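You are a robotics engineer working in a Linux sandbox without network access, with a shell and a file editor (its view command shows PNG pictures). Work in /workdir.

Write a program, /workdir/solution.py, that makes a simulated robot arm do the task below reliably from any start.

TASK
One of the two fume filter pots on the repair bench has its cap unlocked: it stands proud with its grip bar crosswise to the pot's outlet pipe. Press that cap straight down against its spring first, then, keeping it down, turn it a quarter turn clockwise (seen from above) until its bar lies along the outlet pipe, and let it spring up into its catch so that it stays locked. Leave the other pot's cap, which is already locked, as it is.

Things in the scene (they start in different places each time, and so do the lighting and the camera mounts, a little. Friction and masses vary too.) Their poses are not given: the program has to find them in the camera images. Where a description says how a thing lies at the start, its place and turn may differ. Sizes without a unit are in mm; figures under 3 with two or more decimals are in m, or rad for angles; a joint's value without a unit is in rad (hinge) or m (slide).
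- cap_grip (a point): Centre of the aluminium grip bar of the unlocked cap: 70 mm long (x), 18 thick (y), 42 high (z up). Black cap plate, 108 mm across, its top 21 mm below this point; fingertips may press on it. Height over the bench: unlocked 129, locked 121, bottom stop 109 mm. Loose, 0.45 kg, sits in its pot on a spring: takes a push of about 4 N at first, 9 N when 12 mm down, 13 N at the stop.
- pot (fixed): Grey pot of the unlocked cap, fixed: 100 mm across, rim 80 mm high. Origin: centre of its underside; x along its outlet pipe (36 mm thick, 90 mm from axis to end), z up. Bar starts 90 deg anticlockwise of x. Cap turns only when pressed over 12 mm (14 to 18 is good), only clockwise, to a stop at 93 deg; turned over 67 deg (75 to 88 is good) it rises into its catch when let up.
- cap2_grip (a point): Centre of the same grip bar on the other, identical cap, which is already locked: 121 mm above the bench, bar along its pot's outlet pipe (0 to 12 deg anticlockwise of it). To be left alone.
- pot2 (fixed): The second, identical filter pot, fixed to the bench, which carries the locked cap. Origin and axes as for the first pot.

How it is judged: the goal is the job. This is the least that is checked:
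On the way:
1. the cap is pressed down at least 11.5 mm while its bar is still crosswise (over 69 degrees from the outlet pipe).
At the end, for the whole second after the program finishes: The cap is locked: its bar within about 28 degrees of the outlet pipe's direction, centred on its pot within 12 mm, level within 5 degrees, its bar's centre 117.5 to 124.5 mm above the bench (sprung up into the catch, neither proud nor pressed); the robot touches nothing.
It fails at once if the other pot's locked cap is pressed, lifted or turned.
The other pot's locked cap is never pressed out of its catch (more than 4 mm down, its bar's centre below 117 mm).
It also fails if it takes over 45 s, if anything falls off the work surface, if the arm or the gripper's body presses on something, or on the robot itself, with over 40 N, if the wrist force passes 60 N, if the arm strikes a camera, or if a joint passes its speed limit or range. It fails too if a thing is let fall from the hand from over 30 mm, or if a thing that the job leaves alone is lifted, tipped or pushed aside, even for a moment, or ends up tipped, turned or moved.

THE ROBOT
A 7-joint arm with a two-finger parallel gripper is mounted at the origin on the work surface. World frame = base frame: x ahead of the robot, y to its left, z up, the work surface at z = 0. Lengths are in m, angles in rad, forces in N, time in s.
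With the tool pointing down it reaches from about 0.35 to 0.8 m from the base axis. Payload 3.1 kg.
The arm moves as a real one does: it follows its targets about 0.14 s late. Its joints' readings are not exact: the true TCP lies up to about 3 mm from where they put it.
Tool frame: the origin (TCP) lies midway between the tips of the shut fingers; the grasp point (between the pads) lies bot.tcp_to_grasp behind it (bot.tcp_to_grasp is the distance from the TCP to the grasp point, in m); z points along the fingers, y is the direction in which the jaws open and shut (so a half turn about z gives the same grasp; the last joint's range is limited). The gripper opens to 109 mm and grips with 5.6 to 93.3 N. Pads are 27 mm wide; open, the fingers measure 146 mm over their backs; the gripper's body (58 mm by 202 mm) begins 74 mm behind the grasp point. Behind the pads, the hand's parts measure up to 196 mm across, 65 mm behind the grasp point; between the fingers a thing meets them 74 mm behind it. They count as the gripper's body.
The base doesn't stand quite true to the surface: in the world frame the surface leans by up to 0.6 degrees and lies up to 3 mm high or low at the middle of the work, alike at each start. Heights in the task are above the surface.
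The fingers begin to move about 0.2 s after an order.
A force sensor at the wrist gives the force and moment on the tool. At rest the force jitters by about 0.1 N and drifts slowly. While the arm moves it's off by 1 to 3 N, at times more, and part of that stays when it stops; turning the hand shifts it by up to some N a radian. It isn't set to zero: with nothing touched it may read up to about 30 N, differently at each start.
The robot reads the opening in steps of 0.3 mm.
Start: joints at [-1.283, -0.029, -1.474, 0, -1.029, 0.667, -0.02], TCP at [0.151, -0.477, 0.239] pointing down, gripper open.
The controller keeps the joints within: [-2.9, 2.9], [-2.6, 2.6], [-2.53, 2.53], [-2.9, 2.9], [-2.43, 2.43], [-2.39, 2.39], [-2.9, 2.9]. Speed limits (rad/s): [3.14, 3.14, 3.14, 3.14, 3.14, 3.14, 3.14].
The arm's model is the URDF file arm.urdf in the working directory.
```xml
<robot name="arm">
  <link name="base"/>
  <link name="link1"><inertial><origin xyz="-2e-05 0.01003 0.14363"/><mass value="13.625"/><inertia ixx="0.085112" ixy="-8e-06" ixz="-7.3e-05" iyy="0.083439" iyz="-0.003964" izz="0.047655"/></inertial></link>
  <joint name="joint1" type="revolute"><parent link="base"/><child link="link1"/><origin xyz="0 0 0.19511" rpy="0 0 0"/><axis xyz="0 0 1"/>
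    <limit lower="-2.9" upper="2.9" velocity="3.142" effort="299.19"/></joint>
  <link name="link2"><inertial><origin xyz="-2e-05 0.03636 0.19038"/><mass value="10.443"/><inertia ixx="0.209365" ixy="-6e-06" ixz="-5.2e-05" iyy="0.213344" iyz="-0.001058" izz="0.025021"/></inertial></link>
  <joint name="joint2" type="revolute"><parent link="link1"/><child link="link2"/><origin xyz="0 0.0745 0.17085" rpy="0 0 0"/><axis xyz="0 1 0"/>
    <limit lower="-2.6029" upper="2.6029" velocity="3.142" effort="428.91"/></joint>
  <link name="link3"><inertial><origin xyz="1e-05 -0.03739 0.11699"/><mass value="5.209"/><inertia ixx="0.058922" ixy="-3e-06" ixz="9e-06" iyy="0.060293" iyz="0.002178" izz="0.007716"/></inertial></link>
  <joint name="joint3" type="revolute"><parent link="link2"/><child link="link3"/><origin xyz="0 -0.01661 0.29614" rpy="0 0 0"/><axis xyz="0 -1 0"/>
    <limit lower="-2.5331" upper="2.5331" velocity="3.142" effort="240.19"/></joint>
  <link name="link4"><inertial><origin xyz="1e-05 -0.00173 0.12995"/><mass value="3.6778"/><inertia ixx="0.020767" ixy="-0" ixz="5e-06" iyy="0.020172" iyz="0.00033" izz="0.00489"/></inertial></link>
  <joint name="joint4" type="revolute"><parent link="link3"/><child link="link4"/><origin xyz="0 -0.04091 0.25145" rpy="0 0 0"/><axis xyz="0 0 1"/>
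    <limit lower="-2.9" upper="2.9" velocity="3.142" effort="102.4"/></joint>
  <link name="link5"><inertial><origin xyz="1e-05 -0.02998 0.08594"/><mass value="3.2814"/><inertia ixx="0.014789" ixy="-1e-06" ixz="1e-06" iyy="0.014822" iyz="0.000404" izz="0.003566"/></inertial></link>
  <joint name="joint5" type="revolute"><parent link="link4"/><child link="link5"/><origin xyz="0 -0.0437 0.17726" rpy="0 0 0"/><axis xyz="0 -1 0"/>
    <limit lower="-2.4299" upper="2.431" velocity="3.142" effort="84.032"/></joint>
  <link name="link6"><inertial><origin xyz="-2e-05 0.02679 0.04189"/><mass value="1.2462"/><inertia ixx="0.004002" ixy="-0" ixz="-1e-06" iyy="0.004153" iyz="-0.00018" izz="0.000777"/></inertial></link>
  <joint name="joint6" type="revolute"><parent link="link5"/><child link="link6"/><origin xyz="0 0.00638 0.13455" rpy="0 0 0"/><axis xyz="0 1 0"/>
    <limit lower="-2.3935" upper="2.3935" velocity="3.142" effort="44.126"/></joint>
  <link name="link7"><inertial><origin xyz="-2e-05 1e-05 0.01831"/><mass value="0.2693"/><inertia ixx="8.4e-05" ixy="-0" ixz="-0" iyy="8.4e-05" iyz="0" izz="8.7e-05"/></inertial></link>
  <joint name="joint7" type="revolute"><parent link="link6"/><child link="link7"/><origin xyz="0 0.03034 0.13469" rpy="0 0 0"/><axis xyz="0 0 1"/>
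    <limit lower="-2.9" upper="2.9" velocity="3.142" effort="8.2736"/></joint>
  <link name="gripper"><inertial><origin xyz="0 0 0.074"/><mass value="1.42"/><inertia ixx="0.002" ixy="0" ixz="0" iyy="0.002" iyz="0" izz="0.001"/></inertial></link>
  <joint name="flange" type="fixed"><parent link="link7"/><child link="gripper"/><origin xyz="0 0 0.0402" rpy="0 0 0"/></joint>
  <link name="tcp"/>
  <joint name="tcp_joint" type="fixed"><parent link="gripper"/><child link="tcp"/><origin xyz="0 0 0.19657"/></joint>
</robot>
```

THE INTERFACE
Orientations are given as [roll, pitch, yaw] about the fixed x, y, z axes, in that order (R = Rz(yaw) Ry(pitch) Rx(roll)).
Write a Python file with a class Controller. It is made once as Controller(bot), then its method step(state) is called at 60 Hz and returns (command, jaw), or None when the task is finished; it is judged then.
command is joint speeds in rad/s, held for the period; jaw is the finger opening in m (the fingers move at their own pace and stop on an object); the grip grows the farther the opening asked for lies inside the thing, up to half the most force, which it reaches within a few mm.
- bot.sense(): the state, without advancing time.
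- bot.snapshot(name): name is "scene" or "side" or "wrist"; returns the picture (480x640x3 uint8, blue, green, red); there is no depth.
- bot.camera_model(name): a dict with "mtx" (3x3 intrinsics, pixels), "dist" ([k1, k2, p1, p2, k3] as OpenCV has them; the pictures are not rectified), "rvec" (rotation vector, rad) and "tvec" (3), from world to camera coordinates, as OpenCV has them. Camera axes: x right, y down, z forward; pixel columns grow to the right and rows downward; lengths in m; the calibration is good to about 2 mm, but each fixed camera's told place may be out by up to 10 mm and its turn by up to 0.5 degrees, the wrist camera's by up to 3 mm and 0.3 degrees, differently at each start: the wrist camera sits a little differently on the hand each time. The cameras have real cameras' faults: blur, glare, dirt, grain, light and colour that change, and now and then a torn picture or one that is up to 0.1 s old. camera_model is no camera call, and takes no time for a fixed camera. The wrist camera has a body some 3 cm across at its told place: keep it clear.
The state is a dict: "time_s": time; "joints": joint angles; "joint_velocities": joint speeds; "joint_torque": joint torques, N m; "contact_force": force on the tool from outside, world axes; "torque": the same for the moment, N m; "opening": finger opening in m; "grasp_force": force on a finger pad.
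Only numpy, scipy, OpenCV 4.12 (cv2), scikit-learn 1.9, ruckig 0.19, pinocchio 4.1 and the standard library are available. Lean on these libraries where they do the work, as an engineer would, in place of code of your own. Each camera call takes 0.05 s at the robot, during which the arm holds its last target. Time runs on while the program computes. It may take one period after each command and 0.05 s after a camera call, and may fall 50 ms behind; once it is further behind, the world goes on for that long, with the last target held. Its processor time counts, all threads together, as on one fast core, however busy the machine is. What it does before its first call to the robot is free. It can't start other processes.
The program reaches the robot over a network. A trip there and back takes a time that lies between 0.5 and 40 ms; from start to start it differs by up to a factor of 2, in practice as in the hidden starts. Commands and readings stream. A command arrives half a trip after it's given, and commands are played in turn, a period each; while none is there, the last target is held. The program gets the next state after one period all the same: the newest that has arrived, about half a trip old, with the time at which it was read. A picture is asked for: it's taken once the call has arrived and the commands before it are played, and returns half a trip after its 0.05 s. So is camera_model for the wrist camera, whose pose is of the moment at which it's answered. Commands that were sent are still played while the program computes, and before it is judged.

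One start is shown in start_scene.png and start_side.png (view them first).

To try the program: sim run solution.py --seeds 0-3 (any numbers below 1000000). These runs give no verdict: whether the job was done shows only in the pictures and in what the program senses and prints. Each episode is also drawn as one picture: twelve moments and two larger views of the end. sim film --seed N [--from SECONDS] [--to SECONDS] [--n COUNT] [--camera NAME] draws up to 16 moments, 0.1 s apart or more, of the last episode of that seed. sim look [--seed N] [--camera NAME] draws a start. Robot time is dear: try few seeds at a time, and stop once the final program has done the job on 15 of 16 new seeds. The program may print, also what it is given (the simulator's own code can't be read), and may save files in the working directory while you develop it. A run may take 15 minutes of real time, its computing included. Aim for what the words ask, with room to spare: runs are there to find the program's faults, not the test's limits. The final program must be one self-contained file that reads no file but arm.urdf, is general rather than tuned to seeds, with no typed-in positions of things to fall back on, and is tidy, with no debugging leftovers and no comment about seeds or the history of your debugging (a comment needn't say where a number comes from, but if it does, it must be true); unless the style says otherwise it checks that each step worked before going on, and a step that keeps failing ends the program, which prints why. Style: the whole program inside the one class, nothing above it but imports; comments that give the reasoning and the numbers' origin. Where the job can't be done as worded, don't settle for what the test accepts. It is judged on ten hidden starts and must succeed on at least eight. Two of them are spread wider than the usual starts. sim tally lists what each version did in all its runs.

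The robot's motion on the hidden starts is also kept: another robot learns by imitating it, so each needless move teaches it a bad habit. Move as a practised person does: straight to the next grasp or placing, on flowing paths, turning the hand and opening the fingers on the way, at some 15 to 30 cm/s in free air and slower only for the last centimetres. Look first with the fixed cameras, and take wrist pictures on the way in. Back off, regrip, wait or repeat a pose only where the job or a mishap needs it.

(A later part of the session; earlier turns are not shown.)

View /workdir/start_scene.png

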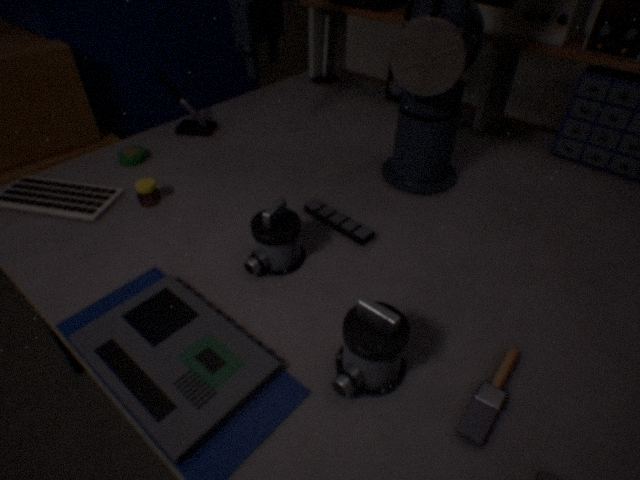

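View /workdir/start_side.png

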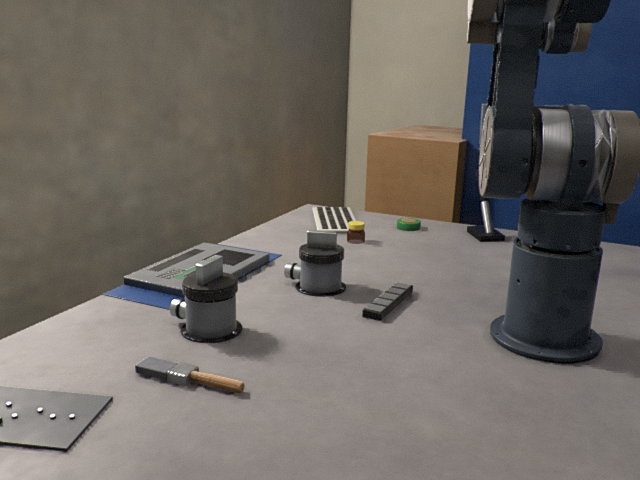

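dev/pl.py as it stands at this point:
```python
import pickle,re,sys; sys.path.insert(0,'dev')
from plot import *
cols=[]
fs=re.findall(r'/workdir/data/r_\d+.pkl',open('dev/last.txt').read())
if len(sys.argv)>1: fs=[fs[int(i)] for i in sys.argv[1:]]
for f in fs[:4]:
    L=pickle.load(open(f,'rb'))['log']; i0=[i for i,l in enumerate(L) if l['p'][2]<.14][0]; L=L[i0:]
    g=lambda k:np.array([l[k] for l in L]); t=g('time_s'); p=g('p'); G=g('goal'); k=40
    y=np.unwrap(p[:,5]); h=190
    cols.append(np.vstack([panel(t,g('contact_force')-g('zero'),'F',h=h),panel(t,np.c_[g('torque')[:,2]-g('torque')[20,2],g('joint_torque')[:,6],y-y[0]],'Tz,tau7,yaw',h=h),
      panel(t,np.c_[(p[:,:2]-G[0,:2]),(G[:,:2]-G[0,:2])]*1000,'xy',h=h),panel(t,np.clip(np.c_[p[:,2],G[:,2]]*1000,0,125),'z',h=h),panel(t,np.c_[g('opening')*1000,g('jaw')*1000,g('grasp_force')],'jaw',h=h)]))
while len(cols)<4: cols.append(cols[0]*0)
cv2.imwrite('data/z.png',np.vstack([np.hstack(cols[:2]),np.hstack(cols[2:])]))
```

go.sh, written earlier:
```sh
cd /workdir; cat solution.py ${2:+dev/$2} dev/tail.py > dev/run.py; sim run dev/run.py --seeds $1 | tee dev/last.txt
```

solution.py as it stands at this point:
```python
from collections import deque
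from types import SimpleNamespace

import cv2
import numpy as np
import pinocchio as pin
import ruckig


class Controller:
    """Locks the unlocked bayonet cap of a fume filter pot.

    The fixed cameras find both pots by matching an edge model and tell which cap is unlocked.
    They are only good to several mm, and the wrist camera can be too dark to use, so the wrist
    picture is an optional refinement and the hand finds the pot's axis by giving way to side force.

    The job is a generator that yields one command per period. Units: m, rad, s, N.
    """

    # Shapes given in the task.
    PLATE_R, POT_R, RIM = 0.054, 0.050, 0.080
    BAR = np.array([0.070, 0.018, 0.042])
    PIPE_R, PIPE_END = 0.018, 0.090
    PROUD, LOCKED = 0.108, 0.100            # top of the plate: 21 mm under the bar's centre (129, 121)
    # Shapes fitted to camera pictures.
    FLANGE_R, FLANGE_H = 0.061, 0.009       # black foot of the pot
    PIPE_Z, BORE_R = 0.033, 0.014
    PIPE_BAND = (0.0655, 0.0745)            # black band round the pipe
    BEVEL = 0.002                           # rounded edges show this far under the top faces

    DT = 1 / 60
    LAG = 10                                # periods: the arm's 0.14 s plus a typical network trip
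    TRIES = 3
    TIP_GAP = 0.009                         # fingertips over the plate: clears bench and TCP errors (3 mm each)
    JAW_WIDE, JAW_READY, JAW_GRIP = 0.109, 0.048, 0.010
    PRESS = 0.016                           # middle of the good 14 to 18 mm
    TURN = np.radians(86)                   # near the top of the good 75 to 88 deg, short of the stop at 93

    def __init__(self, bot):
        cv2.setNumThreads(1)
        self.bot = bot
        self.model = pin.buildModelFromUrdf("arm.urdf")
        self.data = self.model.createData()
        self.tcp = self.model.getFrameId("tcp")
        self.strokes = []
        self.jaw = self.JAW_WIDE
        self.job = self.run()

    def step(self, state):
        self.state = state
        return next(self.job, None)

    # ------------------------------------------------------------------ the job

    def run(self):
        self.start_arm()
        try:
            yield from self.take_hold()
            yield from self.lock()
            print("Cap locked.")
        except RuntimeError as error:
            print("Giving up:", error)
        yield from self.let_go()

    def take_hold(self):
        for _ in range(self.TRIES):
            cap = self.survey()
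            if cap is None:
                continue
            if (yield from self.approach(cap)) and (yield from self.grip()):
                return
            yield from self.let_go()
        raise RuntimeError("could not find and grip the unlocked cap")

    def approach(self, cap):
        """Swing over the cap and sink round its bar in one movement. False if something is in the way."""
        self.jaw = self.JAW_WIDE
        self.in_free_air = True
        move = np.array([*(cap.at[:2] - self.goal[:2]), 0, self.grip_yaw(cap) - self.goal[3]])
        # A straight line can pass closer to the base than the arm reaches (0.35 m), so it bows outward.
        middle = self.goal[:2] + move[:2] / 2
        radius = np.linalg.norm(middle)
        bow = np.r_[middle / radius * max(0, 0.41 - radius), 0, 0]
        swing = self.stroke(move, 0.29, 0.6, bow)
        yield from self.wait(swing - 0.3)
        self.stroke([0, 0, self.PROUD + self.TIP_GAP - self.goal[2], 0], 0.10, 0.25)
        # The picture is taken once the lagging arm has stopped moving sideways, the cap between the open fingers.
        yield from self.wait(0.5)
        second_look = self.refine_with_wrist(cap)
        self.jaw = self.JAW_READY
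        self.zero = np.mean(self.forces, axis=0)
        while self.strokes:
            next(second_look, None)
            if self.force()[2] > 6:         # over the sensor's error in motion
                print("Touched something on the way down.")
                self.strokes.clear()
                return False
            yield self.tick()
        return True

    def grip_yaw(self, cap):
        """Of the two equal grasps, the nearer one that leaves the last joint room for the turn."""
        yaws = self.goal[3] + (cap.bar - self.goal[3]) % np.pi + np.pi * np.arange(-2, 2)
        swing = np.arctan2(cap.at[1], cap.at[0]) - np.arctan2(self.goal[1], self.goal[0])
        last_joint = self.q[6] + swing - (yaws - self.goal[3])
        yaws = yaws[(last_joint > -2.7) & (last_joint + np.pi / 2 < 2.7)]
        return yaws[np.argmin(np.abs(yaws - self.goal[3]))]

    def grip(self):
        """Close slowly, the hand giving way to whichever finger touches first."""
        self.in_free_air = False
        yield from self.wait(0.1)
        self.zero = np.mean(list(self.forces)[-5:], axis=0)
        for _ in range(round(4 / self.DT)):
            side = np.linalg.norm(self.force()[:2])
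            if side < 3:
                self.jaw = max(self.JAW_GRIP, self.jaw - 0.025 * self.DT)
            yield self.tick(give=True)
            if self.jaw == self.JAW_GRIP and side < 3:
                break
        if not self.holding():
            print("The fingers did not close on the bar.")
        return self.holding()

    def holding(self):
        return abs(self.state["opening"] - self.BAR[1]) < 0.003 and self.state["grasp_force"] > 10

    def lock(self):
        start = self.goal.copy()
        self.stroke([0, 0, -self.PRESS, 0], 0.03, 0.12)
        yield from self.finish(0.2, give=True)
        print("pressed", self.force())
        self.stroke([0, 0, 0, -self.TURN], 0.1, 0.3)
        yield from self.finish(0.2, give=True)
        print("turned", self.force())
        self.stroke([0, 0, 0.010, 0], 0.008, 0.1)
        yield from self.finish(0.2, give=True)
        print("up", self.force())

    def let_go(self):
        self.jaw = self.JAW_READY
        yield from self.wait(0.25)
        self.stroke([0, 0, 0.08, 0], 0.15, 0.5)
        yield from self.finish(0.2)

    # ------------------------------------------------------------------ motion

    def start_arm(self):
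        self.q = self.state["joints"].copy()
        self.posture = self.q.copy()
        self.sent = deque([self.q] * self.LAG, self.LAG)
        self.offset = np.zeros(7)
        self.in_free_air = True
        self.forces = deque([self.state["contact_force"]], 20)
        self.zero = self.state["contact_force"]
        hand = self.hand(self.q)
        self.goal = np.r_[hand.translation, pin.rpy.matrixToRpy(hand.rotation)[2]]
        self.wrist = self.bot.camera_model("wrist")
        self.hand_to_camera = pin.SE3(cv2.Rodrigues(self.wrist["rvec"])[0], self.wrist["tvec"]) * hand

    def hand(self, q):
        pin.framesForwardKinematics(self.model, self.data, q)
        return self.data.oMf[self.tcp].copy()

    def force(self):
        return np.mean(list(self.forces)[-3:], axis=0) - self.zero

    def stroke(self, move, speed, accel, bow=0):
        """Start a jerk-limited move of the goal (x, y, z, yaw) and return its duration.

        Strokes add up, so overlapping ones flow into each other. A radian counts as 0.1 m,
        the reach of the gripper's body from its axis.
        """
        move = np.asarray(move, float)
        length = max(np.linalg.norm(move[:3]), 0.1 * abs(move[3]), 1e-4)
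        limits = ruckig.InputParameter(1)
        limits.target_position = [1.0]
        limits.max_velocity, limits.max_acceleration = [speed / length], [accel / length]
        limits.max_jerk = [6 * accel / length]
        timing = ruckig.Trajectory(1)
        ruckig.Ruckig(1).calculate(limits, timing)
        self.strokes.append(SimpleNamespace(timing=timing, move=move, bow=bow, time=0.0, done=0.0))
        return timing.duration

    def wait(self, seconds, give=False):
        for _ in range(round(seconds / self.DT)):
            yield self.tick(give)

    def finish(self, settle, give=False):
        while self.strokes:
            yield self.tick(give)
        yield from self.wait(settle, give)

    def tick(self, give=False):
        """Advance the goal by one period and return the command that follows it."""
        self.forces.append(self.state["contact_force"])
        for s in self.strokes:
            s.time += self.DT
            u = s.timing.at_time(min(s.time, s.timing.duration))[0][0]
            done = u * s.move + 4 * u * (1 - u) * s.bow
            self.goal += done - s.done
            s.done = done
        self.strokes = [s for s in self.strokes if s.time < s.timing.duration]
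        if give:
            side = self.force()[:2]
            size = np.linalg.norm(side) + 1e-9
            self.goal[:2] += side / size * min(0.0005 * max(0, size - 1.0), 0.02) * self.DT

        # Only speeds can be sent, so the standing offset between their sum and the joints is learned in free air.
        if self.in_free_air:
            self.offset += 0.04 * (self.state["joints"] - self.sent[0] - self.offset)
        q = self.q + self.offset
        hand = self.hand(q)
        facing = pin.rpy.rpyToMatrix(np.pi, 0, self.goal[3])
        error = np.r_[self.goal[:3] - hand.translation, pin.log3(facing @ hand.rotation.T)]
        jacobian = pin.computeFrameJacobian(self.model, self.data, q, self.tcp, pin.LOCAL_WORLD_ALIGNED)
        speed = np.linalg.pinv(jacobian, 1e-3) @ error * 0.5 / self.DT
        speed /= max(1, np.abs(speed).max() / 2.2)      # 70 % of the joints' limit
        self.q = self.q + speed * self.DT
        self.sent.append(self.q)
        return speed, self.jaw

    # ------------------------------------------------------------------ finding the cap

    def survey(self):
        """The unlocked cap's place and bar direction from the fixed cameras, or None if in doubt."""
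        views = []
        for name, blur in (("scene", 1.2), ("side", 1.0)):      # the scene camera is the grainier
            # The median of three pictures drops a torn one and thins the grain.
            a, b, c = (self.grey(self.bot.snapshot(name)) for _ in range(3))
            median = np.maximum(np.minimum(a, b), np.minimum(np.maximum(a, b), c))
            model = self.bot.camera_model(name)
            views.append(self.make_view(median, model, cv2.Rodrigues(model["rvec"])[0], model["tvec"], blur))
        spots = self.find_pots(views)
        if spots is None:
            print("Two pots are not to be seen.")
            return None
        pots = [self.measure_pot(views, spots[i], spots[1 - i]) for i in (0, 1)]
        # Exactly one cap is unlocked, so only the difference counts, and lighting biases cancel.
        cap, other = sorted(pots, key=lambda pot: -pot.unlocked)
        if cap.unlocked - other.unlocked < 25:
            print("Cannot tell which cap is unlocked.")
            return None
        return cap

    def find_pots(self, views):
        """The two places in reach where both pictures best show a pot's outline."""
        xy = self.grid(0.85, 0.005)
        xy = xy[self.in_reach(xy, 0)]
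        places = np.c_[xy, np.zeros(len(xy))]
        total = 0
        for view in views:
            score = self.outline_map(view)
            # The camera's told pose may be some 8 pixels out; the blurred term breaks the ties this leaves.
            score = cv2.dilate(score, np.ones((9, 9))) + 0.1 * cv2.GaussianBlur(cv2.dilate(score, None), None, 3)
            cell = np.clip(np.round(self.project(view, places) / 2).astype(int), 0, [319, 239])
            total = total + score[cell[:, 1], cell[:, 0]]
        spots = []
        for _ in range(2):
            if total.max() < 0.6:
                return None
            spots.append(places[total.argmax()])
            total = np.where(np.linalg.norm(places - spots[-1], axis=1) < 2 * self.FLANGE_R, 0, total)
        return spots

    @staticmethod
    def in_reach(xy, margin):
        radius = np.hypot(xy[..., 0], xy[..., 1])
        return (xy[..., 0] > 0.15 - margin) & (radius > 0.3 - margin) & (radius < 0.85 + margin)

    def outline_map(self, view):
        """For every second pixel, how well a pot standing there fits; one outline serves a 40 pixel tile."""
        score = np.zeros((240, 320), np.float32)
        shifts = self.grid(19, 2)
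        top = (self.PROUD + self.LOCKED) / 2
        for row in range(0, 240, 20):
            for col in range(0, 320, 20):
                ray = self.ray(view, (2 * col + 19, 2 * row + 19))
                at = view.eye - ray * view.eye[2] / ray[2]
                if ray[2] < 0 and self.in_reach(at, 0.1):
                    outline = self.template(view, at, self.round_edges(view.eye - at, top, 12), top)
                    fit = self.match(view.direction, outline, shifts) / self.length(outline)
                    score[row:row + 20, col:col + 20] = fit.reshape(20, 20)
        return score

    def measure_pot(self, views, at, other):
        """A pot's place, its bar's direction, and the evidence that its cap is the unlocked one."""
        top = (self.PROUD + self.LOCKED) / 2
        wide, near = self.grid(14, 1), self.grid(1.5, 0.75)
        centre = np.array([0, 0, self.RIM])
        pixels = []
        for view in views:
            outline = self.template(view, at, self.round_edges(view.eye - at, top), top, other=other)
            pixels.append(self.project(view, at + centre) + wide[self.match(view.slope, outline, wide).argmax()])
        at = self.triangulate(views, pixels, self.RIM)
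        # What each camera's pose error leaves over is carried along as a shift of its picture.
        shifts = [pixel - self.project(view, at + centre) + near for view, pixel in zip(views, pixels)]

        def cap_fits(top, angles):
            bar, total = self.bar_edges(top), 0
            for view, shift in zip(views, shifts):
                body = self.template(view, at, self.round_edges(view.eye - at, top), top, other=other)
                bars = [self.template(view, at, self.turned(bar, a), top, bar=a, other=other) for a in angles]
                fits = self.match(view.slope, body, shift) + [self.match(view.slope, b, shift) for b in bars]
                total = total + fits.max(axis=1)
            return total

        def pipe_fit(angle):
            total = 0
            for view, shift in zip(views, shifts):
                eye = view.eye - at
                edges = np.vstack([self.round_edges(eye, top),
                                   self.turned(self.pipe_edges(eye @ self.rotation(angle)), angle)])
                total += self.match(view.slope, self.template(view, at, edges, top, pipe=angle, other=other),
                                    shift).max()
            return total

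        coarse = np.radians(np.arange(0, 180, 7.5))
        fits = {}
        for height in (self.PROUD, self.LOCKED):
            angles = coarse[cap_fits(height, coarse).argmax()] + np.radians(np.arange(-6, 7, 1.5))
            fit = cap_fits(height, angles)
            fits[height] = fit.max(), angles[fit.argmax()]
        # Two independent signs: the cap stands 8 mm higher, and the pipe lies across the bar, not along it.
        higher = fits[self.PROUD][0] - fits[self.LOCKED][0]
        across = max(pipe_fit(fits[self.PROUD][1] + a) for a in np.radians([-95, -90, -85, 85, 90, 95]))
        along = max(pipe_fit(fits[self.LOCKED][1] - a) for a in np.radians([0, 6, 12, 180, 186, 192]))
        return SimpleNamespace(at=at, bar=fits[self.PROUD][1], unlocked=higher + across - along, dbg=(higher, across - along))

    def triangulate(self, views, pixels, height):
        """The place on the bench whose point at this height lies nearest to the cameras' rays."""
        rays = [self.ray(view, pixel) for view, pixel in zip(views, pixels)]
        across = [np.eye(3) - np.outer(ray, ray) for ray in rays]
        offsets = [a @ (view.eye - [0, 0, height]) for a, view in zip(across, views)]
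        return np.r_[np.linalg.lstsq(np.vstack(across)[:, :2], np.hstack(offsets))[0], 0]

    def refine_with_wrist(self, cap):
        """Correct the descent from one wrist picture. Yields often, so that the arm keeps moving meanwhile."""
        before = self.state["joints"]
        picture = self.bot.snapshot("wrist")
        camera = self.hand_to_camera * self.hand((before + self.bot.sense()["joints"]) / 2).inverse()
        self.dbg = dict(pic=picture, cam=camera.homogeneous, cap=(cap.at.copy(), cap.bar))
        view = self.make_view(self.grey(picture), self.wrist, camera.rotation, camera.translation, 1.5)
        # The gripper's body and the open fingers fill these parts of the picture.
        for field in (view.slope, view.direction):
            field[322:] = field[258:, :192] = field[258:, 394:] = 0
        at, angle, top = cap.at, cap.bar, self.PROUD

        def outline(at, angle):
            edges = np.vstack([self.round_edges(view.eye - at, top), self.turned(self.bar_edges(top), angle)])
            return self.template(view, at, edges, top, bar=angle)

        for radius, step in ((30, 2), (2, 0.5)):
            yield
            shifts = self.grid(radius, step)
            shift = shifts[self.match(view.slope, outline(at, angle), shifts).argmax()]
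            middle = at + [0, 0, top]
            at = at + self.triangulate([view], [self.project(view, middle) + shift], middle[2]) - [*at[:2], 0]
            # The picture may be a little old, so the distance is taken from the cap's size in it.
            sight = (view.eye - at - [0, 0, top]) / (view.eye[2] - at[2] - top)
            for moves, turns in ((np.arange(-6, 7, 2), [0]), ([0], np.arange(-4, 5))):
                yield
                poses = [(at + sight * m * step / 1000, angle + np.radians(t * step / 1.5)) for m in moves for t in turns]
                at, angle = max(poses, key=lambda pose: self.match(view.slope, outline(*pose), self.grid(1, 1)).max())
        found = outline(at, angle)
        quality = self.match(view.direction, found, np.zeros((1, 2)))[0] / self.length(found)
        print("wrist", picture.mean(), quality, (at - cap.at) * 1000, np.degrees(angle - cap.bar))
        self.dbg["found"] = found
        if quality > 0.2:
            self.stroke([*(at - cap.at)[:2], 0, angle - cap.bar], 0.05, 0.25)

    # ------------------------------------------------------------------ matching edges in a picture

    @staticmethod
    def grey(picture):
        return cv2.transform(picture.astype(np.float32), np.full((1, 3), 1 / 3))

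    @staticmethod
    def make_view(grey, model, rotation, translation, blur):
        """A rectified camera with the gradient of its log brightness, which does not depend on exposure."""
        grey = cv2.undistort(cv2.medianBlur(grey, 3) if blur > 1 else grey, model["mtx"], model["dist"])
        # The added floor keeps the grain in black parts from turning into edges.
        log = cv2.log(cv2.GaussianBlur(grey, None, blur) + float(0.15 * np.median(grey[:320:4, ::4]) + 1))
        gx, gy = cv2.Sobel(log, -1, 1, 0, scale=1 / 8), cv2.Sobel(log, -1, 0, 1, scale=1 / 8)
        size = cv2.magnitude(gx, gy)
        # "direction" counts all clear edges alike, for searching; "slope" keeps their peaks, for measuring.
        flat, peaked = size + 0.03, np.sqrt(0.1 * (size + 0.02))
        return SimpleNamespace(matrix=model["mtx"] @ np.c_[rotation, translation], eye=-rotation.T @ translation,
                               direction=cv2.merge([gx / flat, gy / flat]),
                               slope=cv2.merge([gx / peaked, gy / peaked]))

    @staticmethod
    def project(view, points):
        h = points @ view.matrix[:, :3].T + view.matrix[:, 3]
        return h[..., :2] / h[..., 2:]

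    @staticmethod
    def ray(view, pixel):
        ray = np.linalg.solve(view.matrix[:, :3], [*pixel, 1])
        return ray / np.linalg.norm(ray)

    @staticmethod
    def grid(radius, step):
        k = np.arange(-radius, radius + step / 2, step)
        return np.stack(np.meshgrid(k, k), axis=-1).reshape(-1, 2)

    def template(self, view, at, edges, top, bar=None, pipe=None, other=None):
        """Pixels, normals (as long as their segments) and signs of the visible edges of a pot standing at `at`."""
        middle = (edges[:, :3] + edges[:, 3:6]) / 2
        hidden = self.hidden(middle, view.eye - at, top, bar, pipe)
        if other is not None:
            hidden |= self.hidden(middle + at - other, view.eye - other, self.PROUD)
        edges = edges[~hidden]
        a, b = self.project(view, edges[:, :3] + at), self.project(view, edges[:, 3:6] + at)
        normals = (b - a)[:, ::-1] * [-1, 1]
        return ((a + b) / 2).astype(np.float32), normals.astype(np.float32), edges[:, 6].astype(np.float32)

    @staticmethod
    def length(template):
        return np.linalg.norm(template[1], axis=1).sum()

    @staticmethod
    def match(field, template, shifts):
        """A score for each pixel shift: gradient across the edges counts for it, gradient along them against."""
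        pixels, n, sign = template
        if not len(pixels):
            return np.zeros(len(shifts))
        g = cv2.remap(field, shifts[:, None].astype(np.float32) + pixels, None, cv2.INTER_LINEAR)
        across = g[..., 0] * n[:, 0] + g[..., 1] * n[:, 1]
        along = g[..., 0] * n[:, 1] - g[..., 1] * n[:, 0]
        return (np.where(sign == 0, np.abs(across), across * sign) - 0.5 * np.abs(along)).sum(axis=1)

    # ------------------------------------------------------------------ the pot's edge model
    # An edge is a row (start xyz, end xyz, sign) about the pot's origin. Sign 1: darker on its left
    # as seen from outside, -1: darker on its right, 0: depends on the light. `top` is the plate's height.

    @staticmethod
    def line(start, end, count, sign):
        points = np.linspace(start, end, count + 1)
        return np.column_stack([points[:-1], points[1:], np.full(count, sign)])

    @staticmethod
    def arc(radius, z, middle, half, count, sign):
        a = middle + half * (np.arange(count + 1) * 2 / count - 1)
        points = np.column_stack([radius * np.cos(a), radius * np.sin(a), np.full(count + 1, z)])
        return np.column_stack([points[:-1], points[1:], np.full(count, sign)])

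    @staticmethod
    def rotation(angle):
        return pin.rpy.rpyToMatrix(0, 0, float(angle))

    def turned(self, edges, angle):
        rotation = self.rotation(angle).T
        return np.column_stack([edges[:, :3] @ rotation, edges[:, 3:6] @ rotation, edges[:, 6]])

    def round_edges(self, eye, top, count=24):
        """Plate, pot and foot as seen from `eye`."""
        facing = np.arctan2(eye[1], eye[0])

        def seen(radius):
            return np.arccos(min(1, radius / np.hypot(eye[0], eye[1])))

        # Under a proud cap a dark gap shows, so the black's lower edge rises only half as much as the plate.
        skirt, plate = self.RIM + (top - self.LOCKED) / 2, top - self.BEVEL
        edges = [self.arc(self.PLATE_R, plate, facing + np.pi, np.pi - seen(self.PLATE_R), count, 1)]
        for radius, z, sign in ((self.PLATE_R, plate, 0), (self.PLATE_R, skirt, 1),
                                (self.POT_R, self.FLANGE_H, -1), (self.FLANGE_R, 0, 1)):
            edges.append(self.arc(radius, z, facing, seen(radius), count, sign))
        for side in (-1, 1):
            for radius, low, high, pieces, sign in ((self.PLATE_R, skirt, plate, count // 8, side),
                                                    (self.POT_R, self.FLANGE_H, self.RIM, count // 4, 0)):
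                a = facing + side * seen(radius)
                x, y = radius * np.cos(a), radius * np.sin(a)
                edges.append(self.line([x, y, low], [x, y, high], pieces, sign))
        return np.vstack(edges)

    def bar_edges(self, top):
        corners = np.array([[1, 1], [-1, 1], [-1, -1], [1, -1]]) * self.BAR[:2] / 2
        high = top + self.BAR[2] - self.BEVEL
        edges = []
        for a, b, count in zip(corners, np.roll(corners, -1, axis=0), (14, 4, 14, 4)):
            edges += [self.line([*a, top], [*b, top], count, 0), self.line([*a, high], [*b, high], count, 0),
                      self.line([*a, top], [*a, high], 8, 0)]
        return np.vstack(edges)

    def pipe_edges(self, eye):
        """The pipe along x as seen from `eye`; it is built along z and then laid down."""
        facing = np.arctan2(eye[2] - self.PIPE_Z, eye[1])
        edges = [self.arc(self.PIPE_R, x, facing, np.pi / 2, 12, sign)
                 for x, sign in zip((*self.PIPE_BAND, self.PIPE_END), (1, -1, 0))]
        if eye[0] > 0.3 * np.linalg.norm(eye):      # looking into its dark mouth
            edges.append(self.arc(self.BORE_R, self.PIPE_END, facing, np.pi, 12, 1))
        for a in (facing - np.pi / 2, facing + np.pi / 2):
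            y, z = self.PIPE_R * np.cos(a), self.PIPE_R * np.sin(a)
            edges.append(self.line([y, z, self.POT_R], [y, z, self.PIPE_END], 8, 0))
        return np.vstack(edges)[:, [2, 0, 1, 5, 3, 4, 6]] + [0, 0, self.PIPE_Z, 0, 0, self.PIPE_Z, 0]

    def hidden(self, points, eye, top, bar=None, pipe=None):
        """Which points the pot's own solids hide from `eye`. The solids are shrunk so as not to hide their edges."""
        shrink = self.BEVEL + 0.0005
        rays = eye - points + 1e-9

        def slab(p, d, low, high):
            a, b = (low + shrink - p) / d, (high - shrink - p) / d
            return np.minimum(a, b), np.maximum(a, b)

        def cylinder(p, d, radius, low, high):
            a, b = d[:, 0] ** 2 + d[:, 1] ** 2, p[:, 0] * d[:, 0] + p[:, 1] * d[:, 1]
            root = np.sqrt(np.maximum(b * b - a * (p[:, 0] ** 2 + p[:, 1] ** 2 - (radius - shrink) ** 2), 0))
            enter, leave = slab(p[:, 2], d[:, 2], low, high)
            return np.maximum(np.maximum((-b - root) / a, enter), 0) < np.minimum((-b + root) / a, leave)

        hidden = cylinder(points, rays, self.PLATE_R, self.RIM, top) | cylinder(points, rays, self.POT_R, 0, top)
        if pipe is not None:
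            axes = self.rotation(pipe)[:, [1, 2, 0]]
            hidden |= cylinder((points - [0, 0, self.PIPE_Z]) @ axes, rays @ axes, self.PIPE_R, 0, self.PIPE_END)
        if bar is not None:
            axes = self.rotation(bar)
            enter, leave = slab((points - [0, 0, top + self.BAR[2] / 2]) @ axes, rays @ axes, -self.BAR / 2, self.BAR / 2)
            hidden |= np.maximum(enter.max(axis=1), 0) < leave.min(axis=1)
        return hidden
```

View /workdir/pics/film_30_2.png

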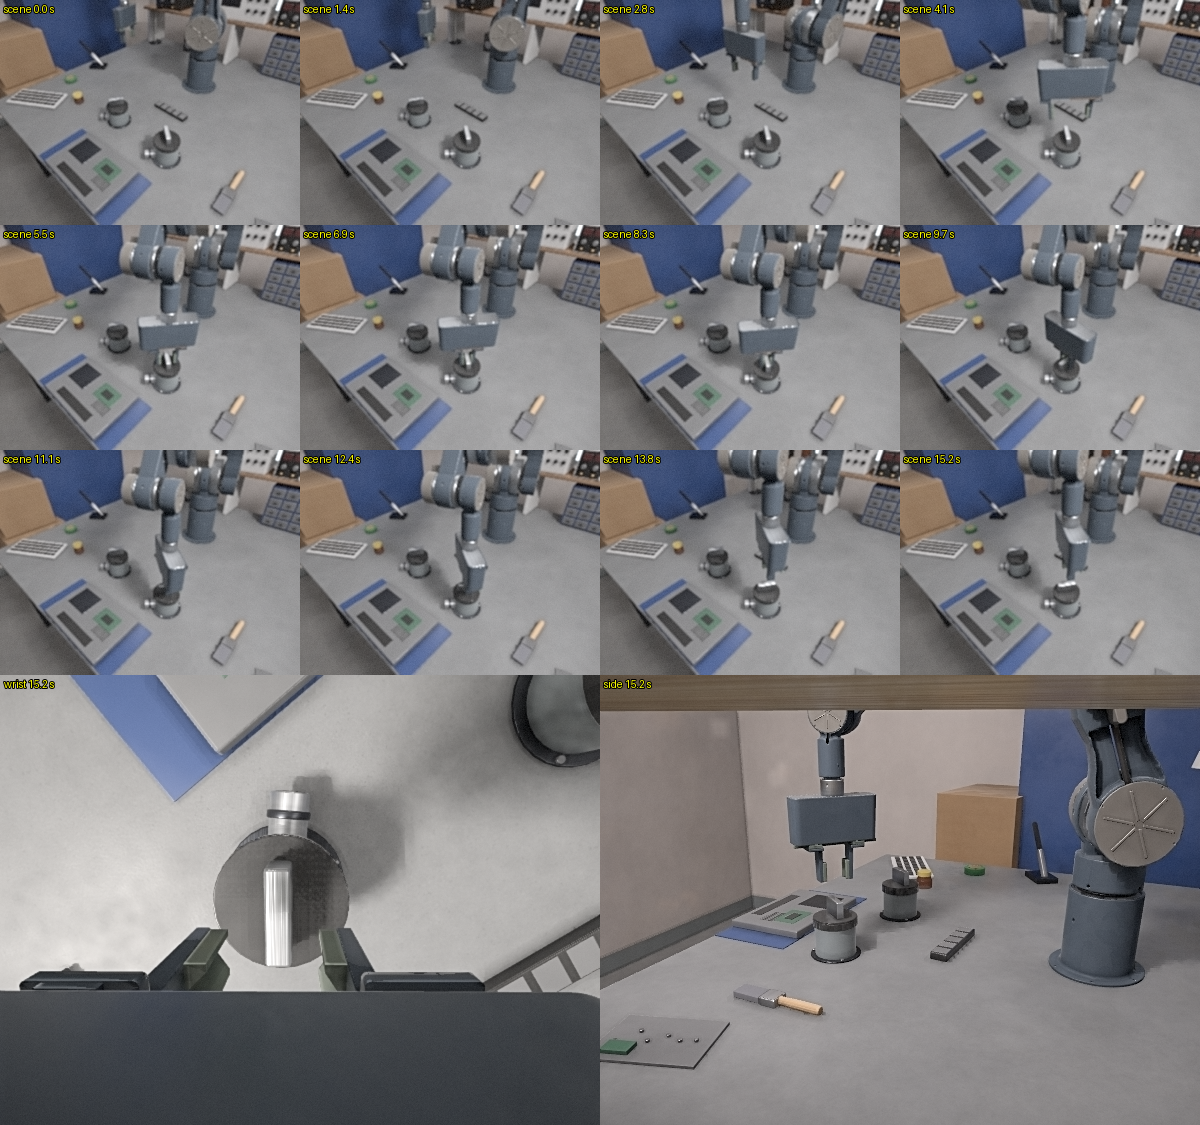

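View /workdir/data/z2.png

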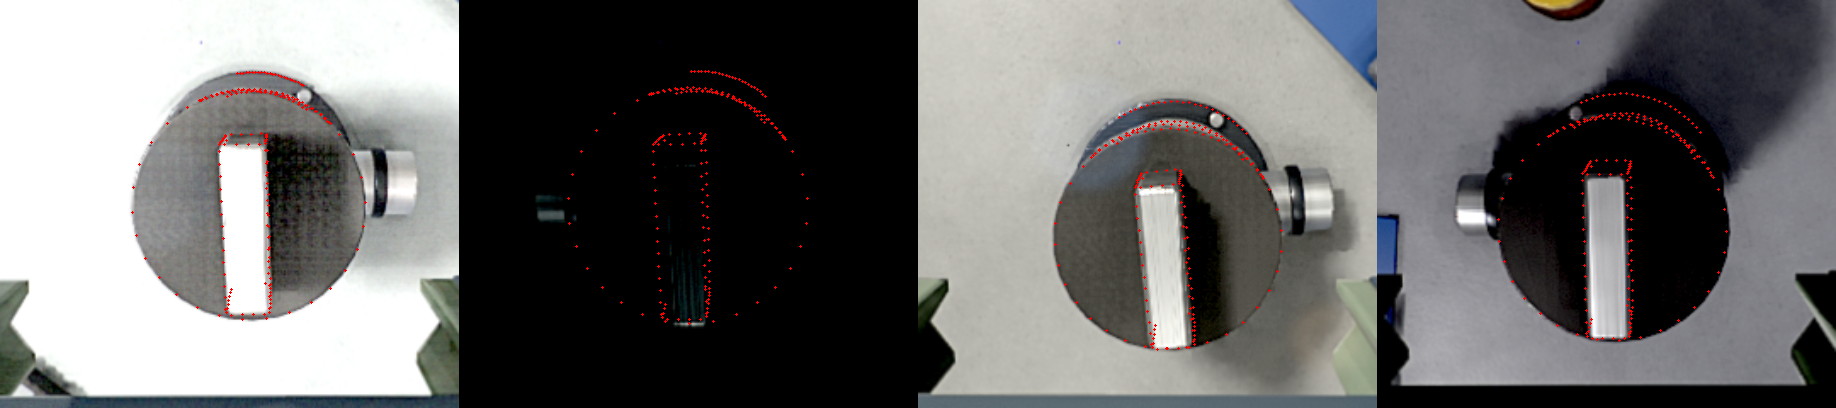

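```bash
cd /workdir; python - <<'E'
s=open('solution.py').read()
a=s.index("    DT = 1 / 60"); b=s.index("    def __init__")
s=s[:a]+'''    DT = 1 / 60
    LAG = 10                                # periods: the arm's 0.14 s plus a typical network trip
    TRIES = 3
    CRUISE = 0.235                          # fingertip height for travel: about that of the start, 85 mm over the bars
    TIP_GAP = 0.009                         # fingertips over the plate: room for the bench's and the TCP's errors
    JAW_WIDE = 0.109
    JAW_UNSURE = 0.072                      # 27 mm to spare at each side, for the fixed cameras' errors
    JAW_NEAR = 0.038                        # 10 mm to spare at each side
    JAW_GRIP = 0.012                        # 6 mm inside the bar: the full grip, so the pads press without slipping
    PRESS = 0.016                           # middle of the good 14 to 18 mm
    TURN = np.radians(84)                   # in the good 75 to 88 deg, and the middle of where a locked bar lies

'''+s[b:]
a=s.index("    def run(self):"); b=s.index("    def grip_yaw")
s=s[:a]+'''    def run(self):
        self.start_arm()
        try:
            yield from self.take_hold()
            yield from self.lock()
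            print("The cap is locked.")
        except RuntimeError as error:
            print("Giving up:", error)
        yield from self.let_go(self.PROUD + self.BAR[2] + 0.025)

    def take_hold(self):
        for _ in range(self.TRIES):
            cap = self.survey()
            if cap is None:
                continue
            if (yield from self.approach(cap)) and (yield from self.grip()):
                return
            yield from self.let_go(self.CRUISE)
        raise RuntimeError("could not find and grip the unlocked cap.")

    def approach(self, cap):
        """Swing over the cap and sink round its bar in one movement. False if something is in the way."""
        self.jaw = self.JAW_WIDE
        self.in_free_air = True
        here, there = self.goal[:2], cap.at[:2]
        # A straight line can pass closer to the base than the arm reaches (0.35 m); it then bows outward.
        middle = (here + there) / 2
        radius = np.linalg.norm(middle)
        bow = middle / radius * max(0, min(0.41, np.linalg.norm(here), np.linalg.norm(there)) - radius)
        swing = self.stroke([*(there - here), 0, self.grip_yaw(cap) - self.goal[3]], 0.29, 0.6, np.r_[bow, 0, 0])
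        yield from self.wait(swing - 0.35)
        self.stroke([0, 0, self.PROUD + self.TIP_GAP - self.goal[2], 0], 0.14, 0.28)
        # The picture is taken once the lagging arm has stopped moving sideways, the cap between the open fingers.
        yield from self.wait(0.55)
        second_look = self.refine_with_wrist(cap)
        while self.strokes:
            next(second_look, None)
            if self.pose()[2] > self.PROUD + self.BAR[2] + 0.01:
                self.zero = np.mean(self.forces, axis=0)    # nothing can be touched yet
            elif self.force()[2] > 6:                       # twice the sensor's usual error in motion
                print("Touched something on the way down.")
                self.strokes.clear()
                return False
            yield self.tick()
        return True

'''+s[b:]
a=s.index("    def grip(self):"); b=s.index("    # ------------------------------------------------------------------ motion")
s=s[:a]+'''    def grip(self):
        """Close on the bar, the hand giving way to whichever finger touches first. True if it is held."""
        self.in_free_air = False
        for _ in range(round(6 / self.DT)):
            self.jaw = max(self.JAW_GRIP, self.jaw - 0.040 * self.pace() * self.DT)
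            yield self.tick(give=True, align=True)
            if self.holding() and self.pace() > 0.8:
                self.jaw = self.JAW_GRIP
                return True
        print("The fingers did not close on the bar.")
        return False

    def holding(self):
        return abs(self.state["opening"] - self.BAR[1]) < 0.003 and self.state["grasp_force"] > 20

    def lock(self):
        """Press, turn and let up. A new try keeps the grip and goes a little deeper and farther."""
        top, crosswise = self.pose()[2], None
        for attempt in range(self.TRIES):
            if not (yield from self.press(top, self.PRESS + 0.001 * attempt, align=crosswise is None)):
                yield from self.let_up(top)
                continue
            if crosswise is None:
                crosswise = self.goal[3]
            if not (yield from self.turn(crosswise, self.TURN + np.radians(2) * attempt)):
                continue
            # The catch holds the plate 8 mm under its proud height. An unlocked cap comes all
            # the way up, and one that is turned only part of the way stays 12 mm down.
            depth = yield from self.let_up(top)
            if abs(depth - (self.PROUD - self.LOCKED)) < 0.0025:
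                return
            print(f"The cap came to rest {1000 * depth:.1f} mm down, not in its catch.")
        raise RuntimeError("the cap would not lock.")

    def press(self, top, depth, align):
        """Push straight down to `depth` under `top`. True if the cap is deep enough to turn and its spring is felt."""
        self.stroke([0, 0, top - depth - self.pose()[2], 0], 0.03, 0.12)
        while self.strokes:
            if self.force()[2] > 25:        # twice the spring's force at the bottom stop
                self.halt()
            yield self.tick(give=True, align=align)
        yield from self.wait(0.2, give=True)
        reached, push = top - self.pose()[2], self.force()[2]
        if reached > 0.0135 and push > 5 and self.holding():
            return True
        print(f"The press got {1000 * reached:.1f} mm down with {push:.1f} N.")
        return False

    def turn(self, crosswise, angle):
        """Turn clockwise to `angle` from the yaw `crosswise`. True if the cap got over its catch."""
        self.stroke([0, 0, 0, crosswise - angle - self.goal[3]], 0.11, 0.3)
        while self.strokes:
            # A free cap takes about 0.3 N m at the last joint; at 1.2 N m the bar would prise the pads apart.
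            if self.state["joint_torque"][6] > 0.9:
                self.halt()
            yield self.tick(give=True)
        yield from self.wait(0.1, give=True)
        turned = np.degrees(crosswise - self.pose()[3])
        if turned > 75 and self.holding():
            return True
        print(f"The turn stopped at {turned:.0f} degrees.")
        return False

    def let_up(self, top):
        """Rise with the spring until it no longer pushes on the hand; returns how far down the cap then is."""
        for _ in range(round(4 / self.DT)):
            push = self.force()[2]
            if push < 2.5 or self.goal[2] > top:
                break
            self.goal[2] += 0.001 * min(push, 12) * self.DT     # 7 mm/s at the catch: 1 mm of overshoot
            yield self.tick(give=True)
        return top - self.pose()[2]

    def let_go(self, height):
        """Open the fingers and draw them straight up to `height`."""
        if self.goal[2] < height:
            self.jaw = max(self.jaw, self.JAW_NEAR + 0.01)
            yield from self.wait(0.2)       # the fingers' delay; the arm's own lag covers their opening
            self.stroke([0, 0, height - self.goal[2], 0], 0.18, 0.5)
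            while self.strokes:
                yield self.tick()
            yield from self.wait(0.2)

'''+s[b:]
s=s.replace("        self.posture = self.q.copy()\n","")
s=s.replace('''        self.zero = self.state["contact_force"]
''','''        self.zero = self.state["contact_force"]
        self.twist_zero = self.state["torque"][2]
''')
s=s.replace('''    def force(self):
        return np.mean(list(self.forces)[-3:], axis=0) - self.zero
''','''    def pose(self):
        """The hand's x, y, z and yaw by the joints' readings, the yaw unwrapped like the goal's."""
        hand = self.hand(self.state["joints"])
        ahead = pin.rpy.matrixToRpy(hand.rotation)[2] - self.goal[3]
        return np.r_[hand.translation, self.goal[3] + (ahead + np.pi) % (2 * np.pi) - np.pi]

    def force(self):
        return np.mean(list(self.forces)[-3:], axis=0) - self.zero

    def pace(self):
        """Share of full speed for work in contact: it drops as side force builds, so that the hand can give way."""
        return np.clip((14 - np.linalg.norm(self.force()[:2])) / 10, 0.1, 1)
''')
a=s.index("    def wait(self"); b=s.index("        # Only speeds can")
s=s[:a]+'''    def halt(self):
        """Drop all strokes, and with them the height and turn that the arm has yet to catch up on."""
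        self.strokes.clear()
        self.goal[2:] = self.pose()[2:]

    def wait(self, seconds, give=False):
        for _ in range(round(seconds / self.DT)):
            yield self.tick(give)

    def tick(self, give=False, align=False):
        """Advance the goal by one period and return the command that follows it.

        With `give` the hand yields to side force, with `align` to a twist about the vertical.
        """
        self.forces.append(self.state["contact_force"])
        for s in self.strokes:
            s.time += self.DT * (self.pace() if give else 1)
            u = s.timing.at_time(min(s.time, s.timing.duration))[0][0]
            done = u * s.move + 4 * u * (1 - u) * s.bow
            self.goal += done - s.done
            s.done = done
        self.strokes = [s for s in self.strokes if s.time < s.timing.duration]
        if give:
            # 1.2 mm/s per N is stable with the arm's lag and its side stiffness of a few N/mm.
            side = self.force()[:2]
            size = np.linalg.norm(side) + 1e-9
            self.goal[:2] += side / size * np.clip(0.0012 * (size - 1.5), 0, 0.03) * self.DT
        if align:
            twist = self.state["torque"][2] - self.twist_zero
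            self.goal[3] += np.sign(twist) * np.clip(0.25 * (abs(twist) - 0.15), 0, 0.2) * self.DT
        elif self.in_free_air:
            self.twist_zero = self.state["torque"][2]       # this reading shifts as the hand turns

'''+s[b:]
s=s.replace('''                self.strokes.clear()
                return False''','''                self.halt()
                return False''')
s=s.replace("((30, 2), (2, 0.5))","((36, 2), (2, 0.5))")
s=s.replace('''        if quality > 0.2:
            self.stroke([*(at - cap.at)[:2], 0, angle - cap.bar], 0.05, 0.25)''','''        if quality > 0.3:
            self.stroke([*(at - cap.at)[:2], 0, angle - cap.bar], 0.1, 0.5)
            self.jaw = self.JAW_NEAR
        else:
            self.jaw = self.JAW_UNSURE''')
open('solution.py','w').write(s)
E
cat > dev/stress.py <<'E'


_Plain=Controller
class Controller(_Plain):
    def refine_with_wrist(s,cap):
        yield from super().refine_with_wrist(cap)
        k=int(cap.at[0]*1e5)%4
        k={566:0,599:1,589:2,598:1,600:1}.get(int(cap.at[0]*1000),3)
        al,ac,an=[(20,0,0),(-12,18,6),(-20,-10,-7),(14,-20,5)][k]; print('inject',al,ac,an)
        s.stroke([*(s.rotation(cap.bar)@[al/1e3,ac/1e3,0]),np.radians(an)],.15,.8); s.jaw=s.JAW_UNSURE
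    def let_up(s,top):
        d=yield from super().let_up(top); print('depth',d); return d
E
bash dev/go.sh 0,2,3,6 stress.py; python dev/pl.py
```

View /workdir/data/z.png

```text
seed 0: ran (15.11 s, 0.24 s of it while the program computed)
  peaks (forces smoothed over 0.04 s; joint_speed as a share of its limit): {'wrist_N': 17.41, 'joint_speed': 0.33}
  printed:
    cap (array([566.36, 111.55,   0.  ]), np.float64(40.5), np.float32(173.15784))
    wrist 141.67399848090278 0.5846525 [ 6.87 -2.14 -2.  ] 0.999999999999995
    inject 20 0 0
    depth 0.008020126367227709
    The cap is locked.
    /workdir/data/r_1799215326394.pkl
seed 2: ran (15.76 s, 0.26 s of it while the program computed)
  peaks (forces smoothed over 0.04 s; joint_speed as a share of its limit): {'wrist_N': 14.92, 'joint_speed': 0.36}
  printed:
    cap (array([599.5 , 205.91,   0.  ]), np.float64(43.5), np.float32(127.015564))
    wrist 100.33058159722222 0.55942434 [ -5.06 -13.25  -6.  ] 4.333333333333335
    inject -12 18 6
    depth 0.00925577506137576
    The cap is locked.
    /workdir/data/r_1799215328495.pkl
seed 3: ran (18.88 s, 0.23 s of it while the program computed)
  peaks (forces smoothed over 0.04 s; joint_speed as a share of its limit): {'wrist_N': 15.64, 'joint_speed': 0.32}
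  printed:
    cap (array([ 589.19, -268.28,    0.  ]), np.float64(97.5), np.float32(136.00806))
    wrist 41.620517578125 0.45630875 [ 2.33  6.02 -5.  ] 0.0
    inject -20 -10 -7
    The press got 13.4 mm down with 9.6 N.
    depth 0.0011609272373669655
    depth 0.007787220497404185
    The cap is locked.
    /workdir/data/r_1799215330559.pkl
seed 6: ran (15.96 s, 0.24 s of it while the program computed)
  peaks (forces smoothed over 0.04 s; joint_speed as a share of its limit): {'wrist_N': 14.56, 'joint_speed': 0.36}
  printed:
    cap (array([540.79, 170.44,   0.  ]), np.float64(73.50000000000001), np.float32(270.12335))
    wrist 123.90123914930555 0.54609054 [ 1.8   3.67 -3.  ] 0.6666666666666591
    inject 14 -20 5
    depth 0.006909157352184586
    The cap is locked.
    /workdir/data/r_1799215330153.pkl
seed 0 drawn, picture: /workdir/pics/film_34_0.png
seed 2 drawn, picture: /workdir/pics/film_34_2.png
seed 3 drawn, picture: /workdir/pics/film_34_3.png
seed 6 drawn, picture: /workdir/pics/film_34_6.png
4 run
```

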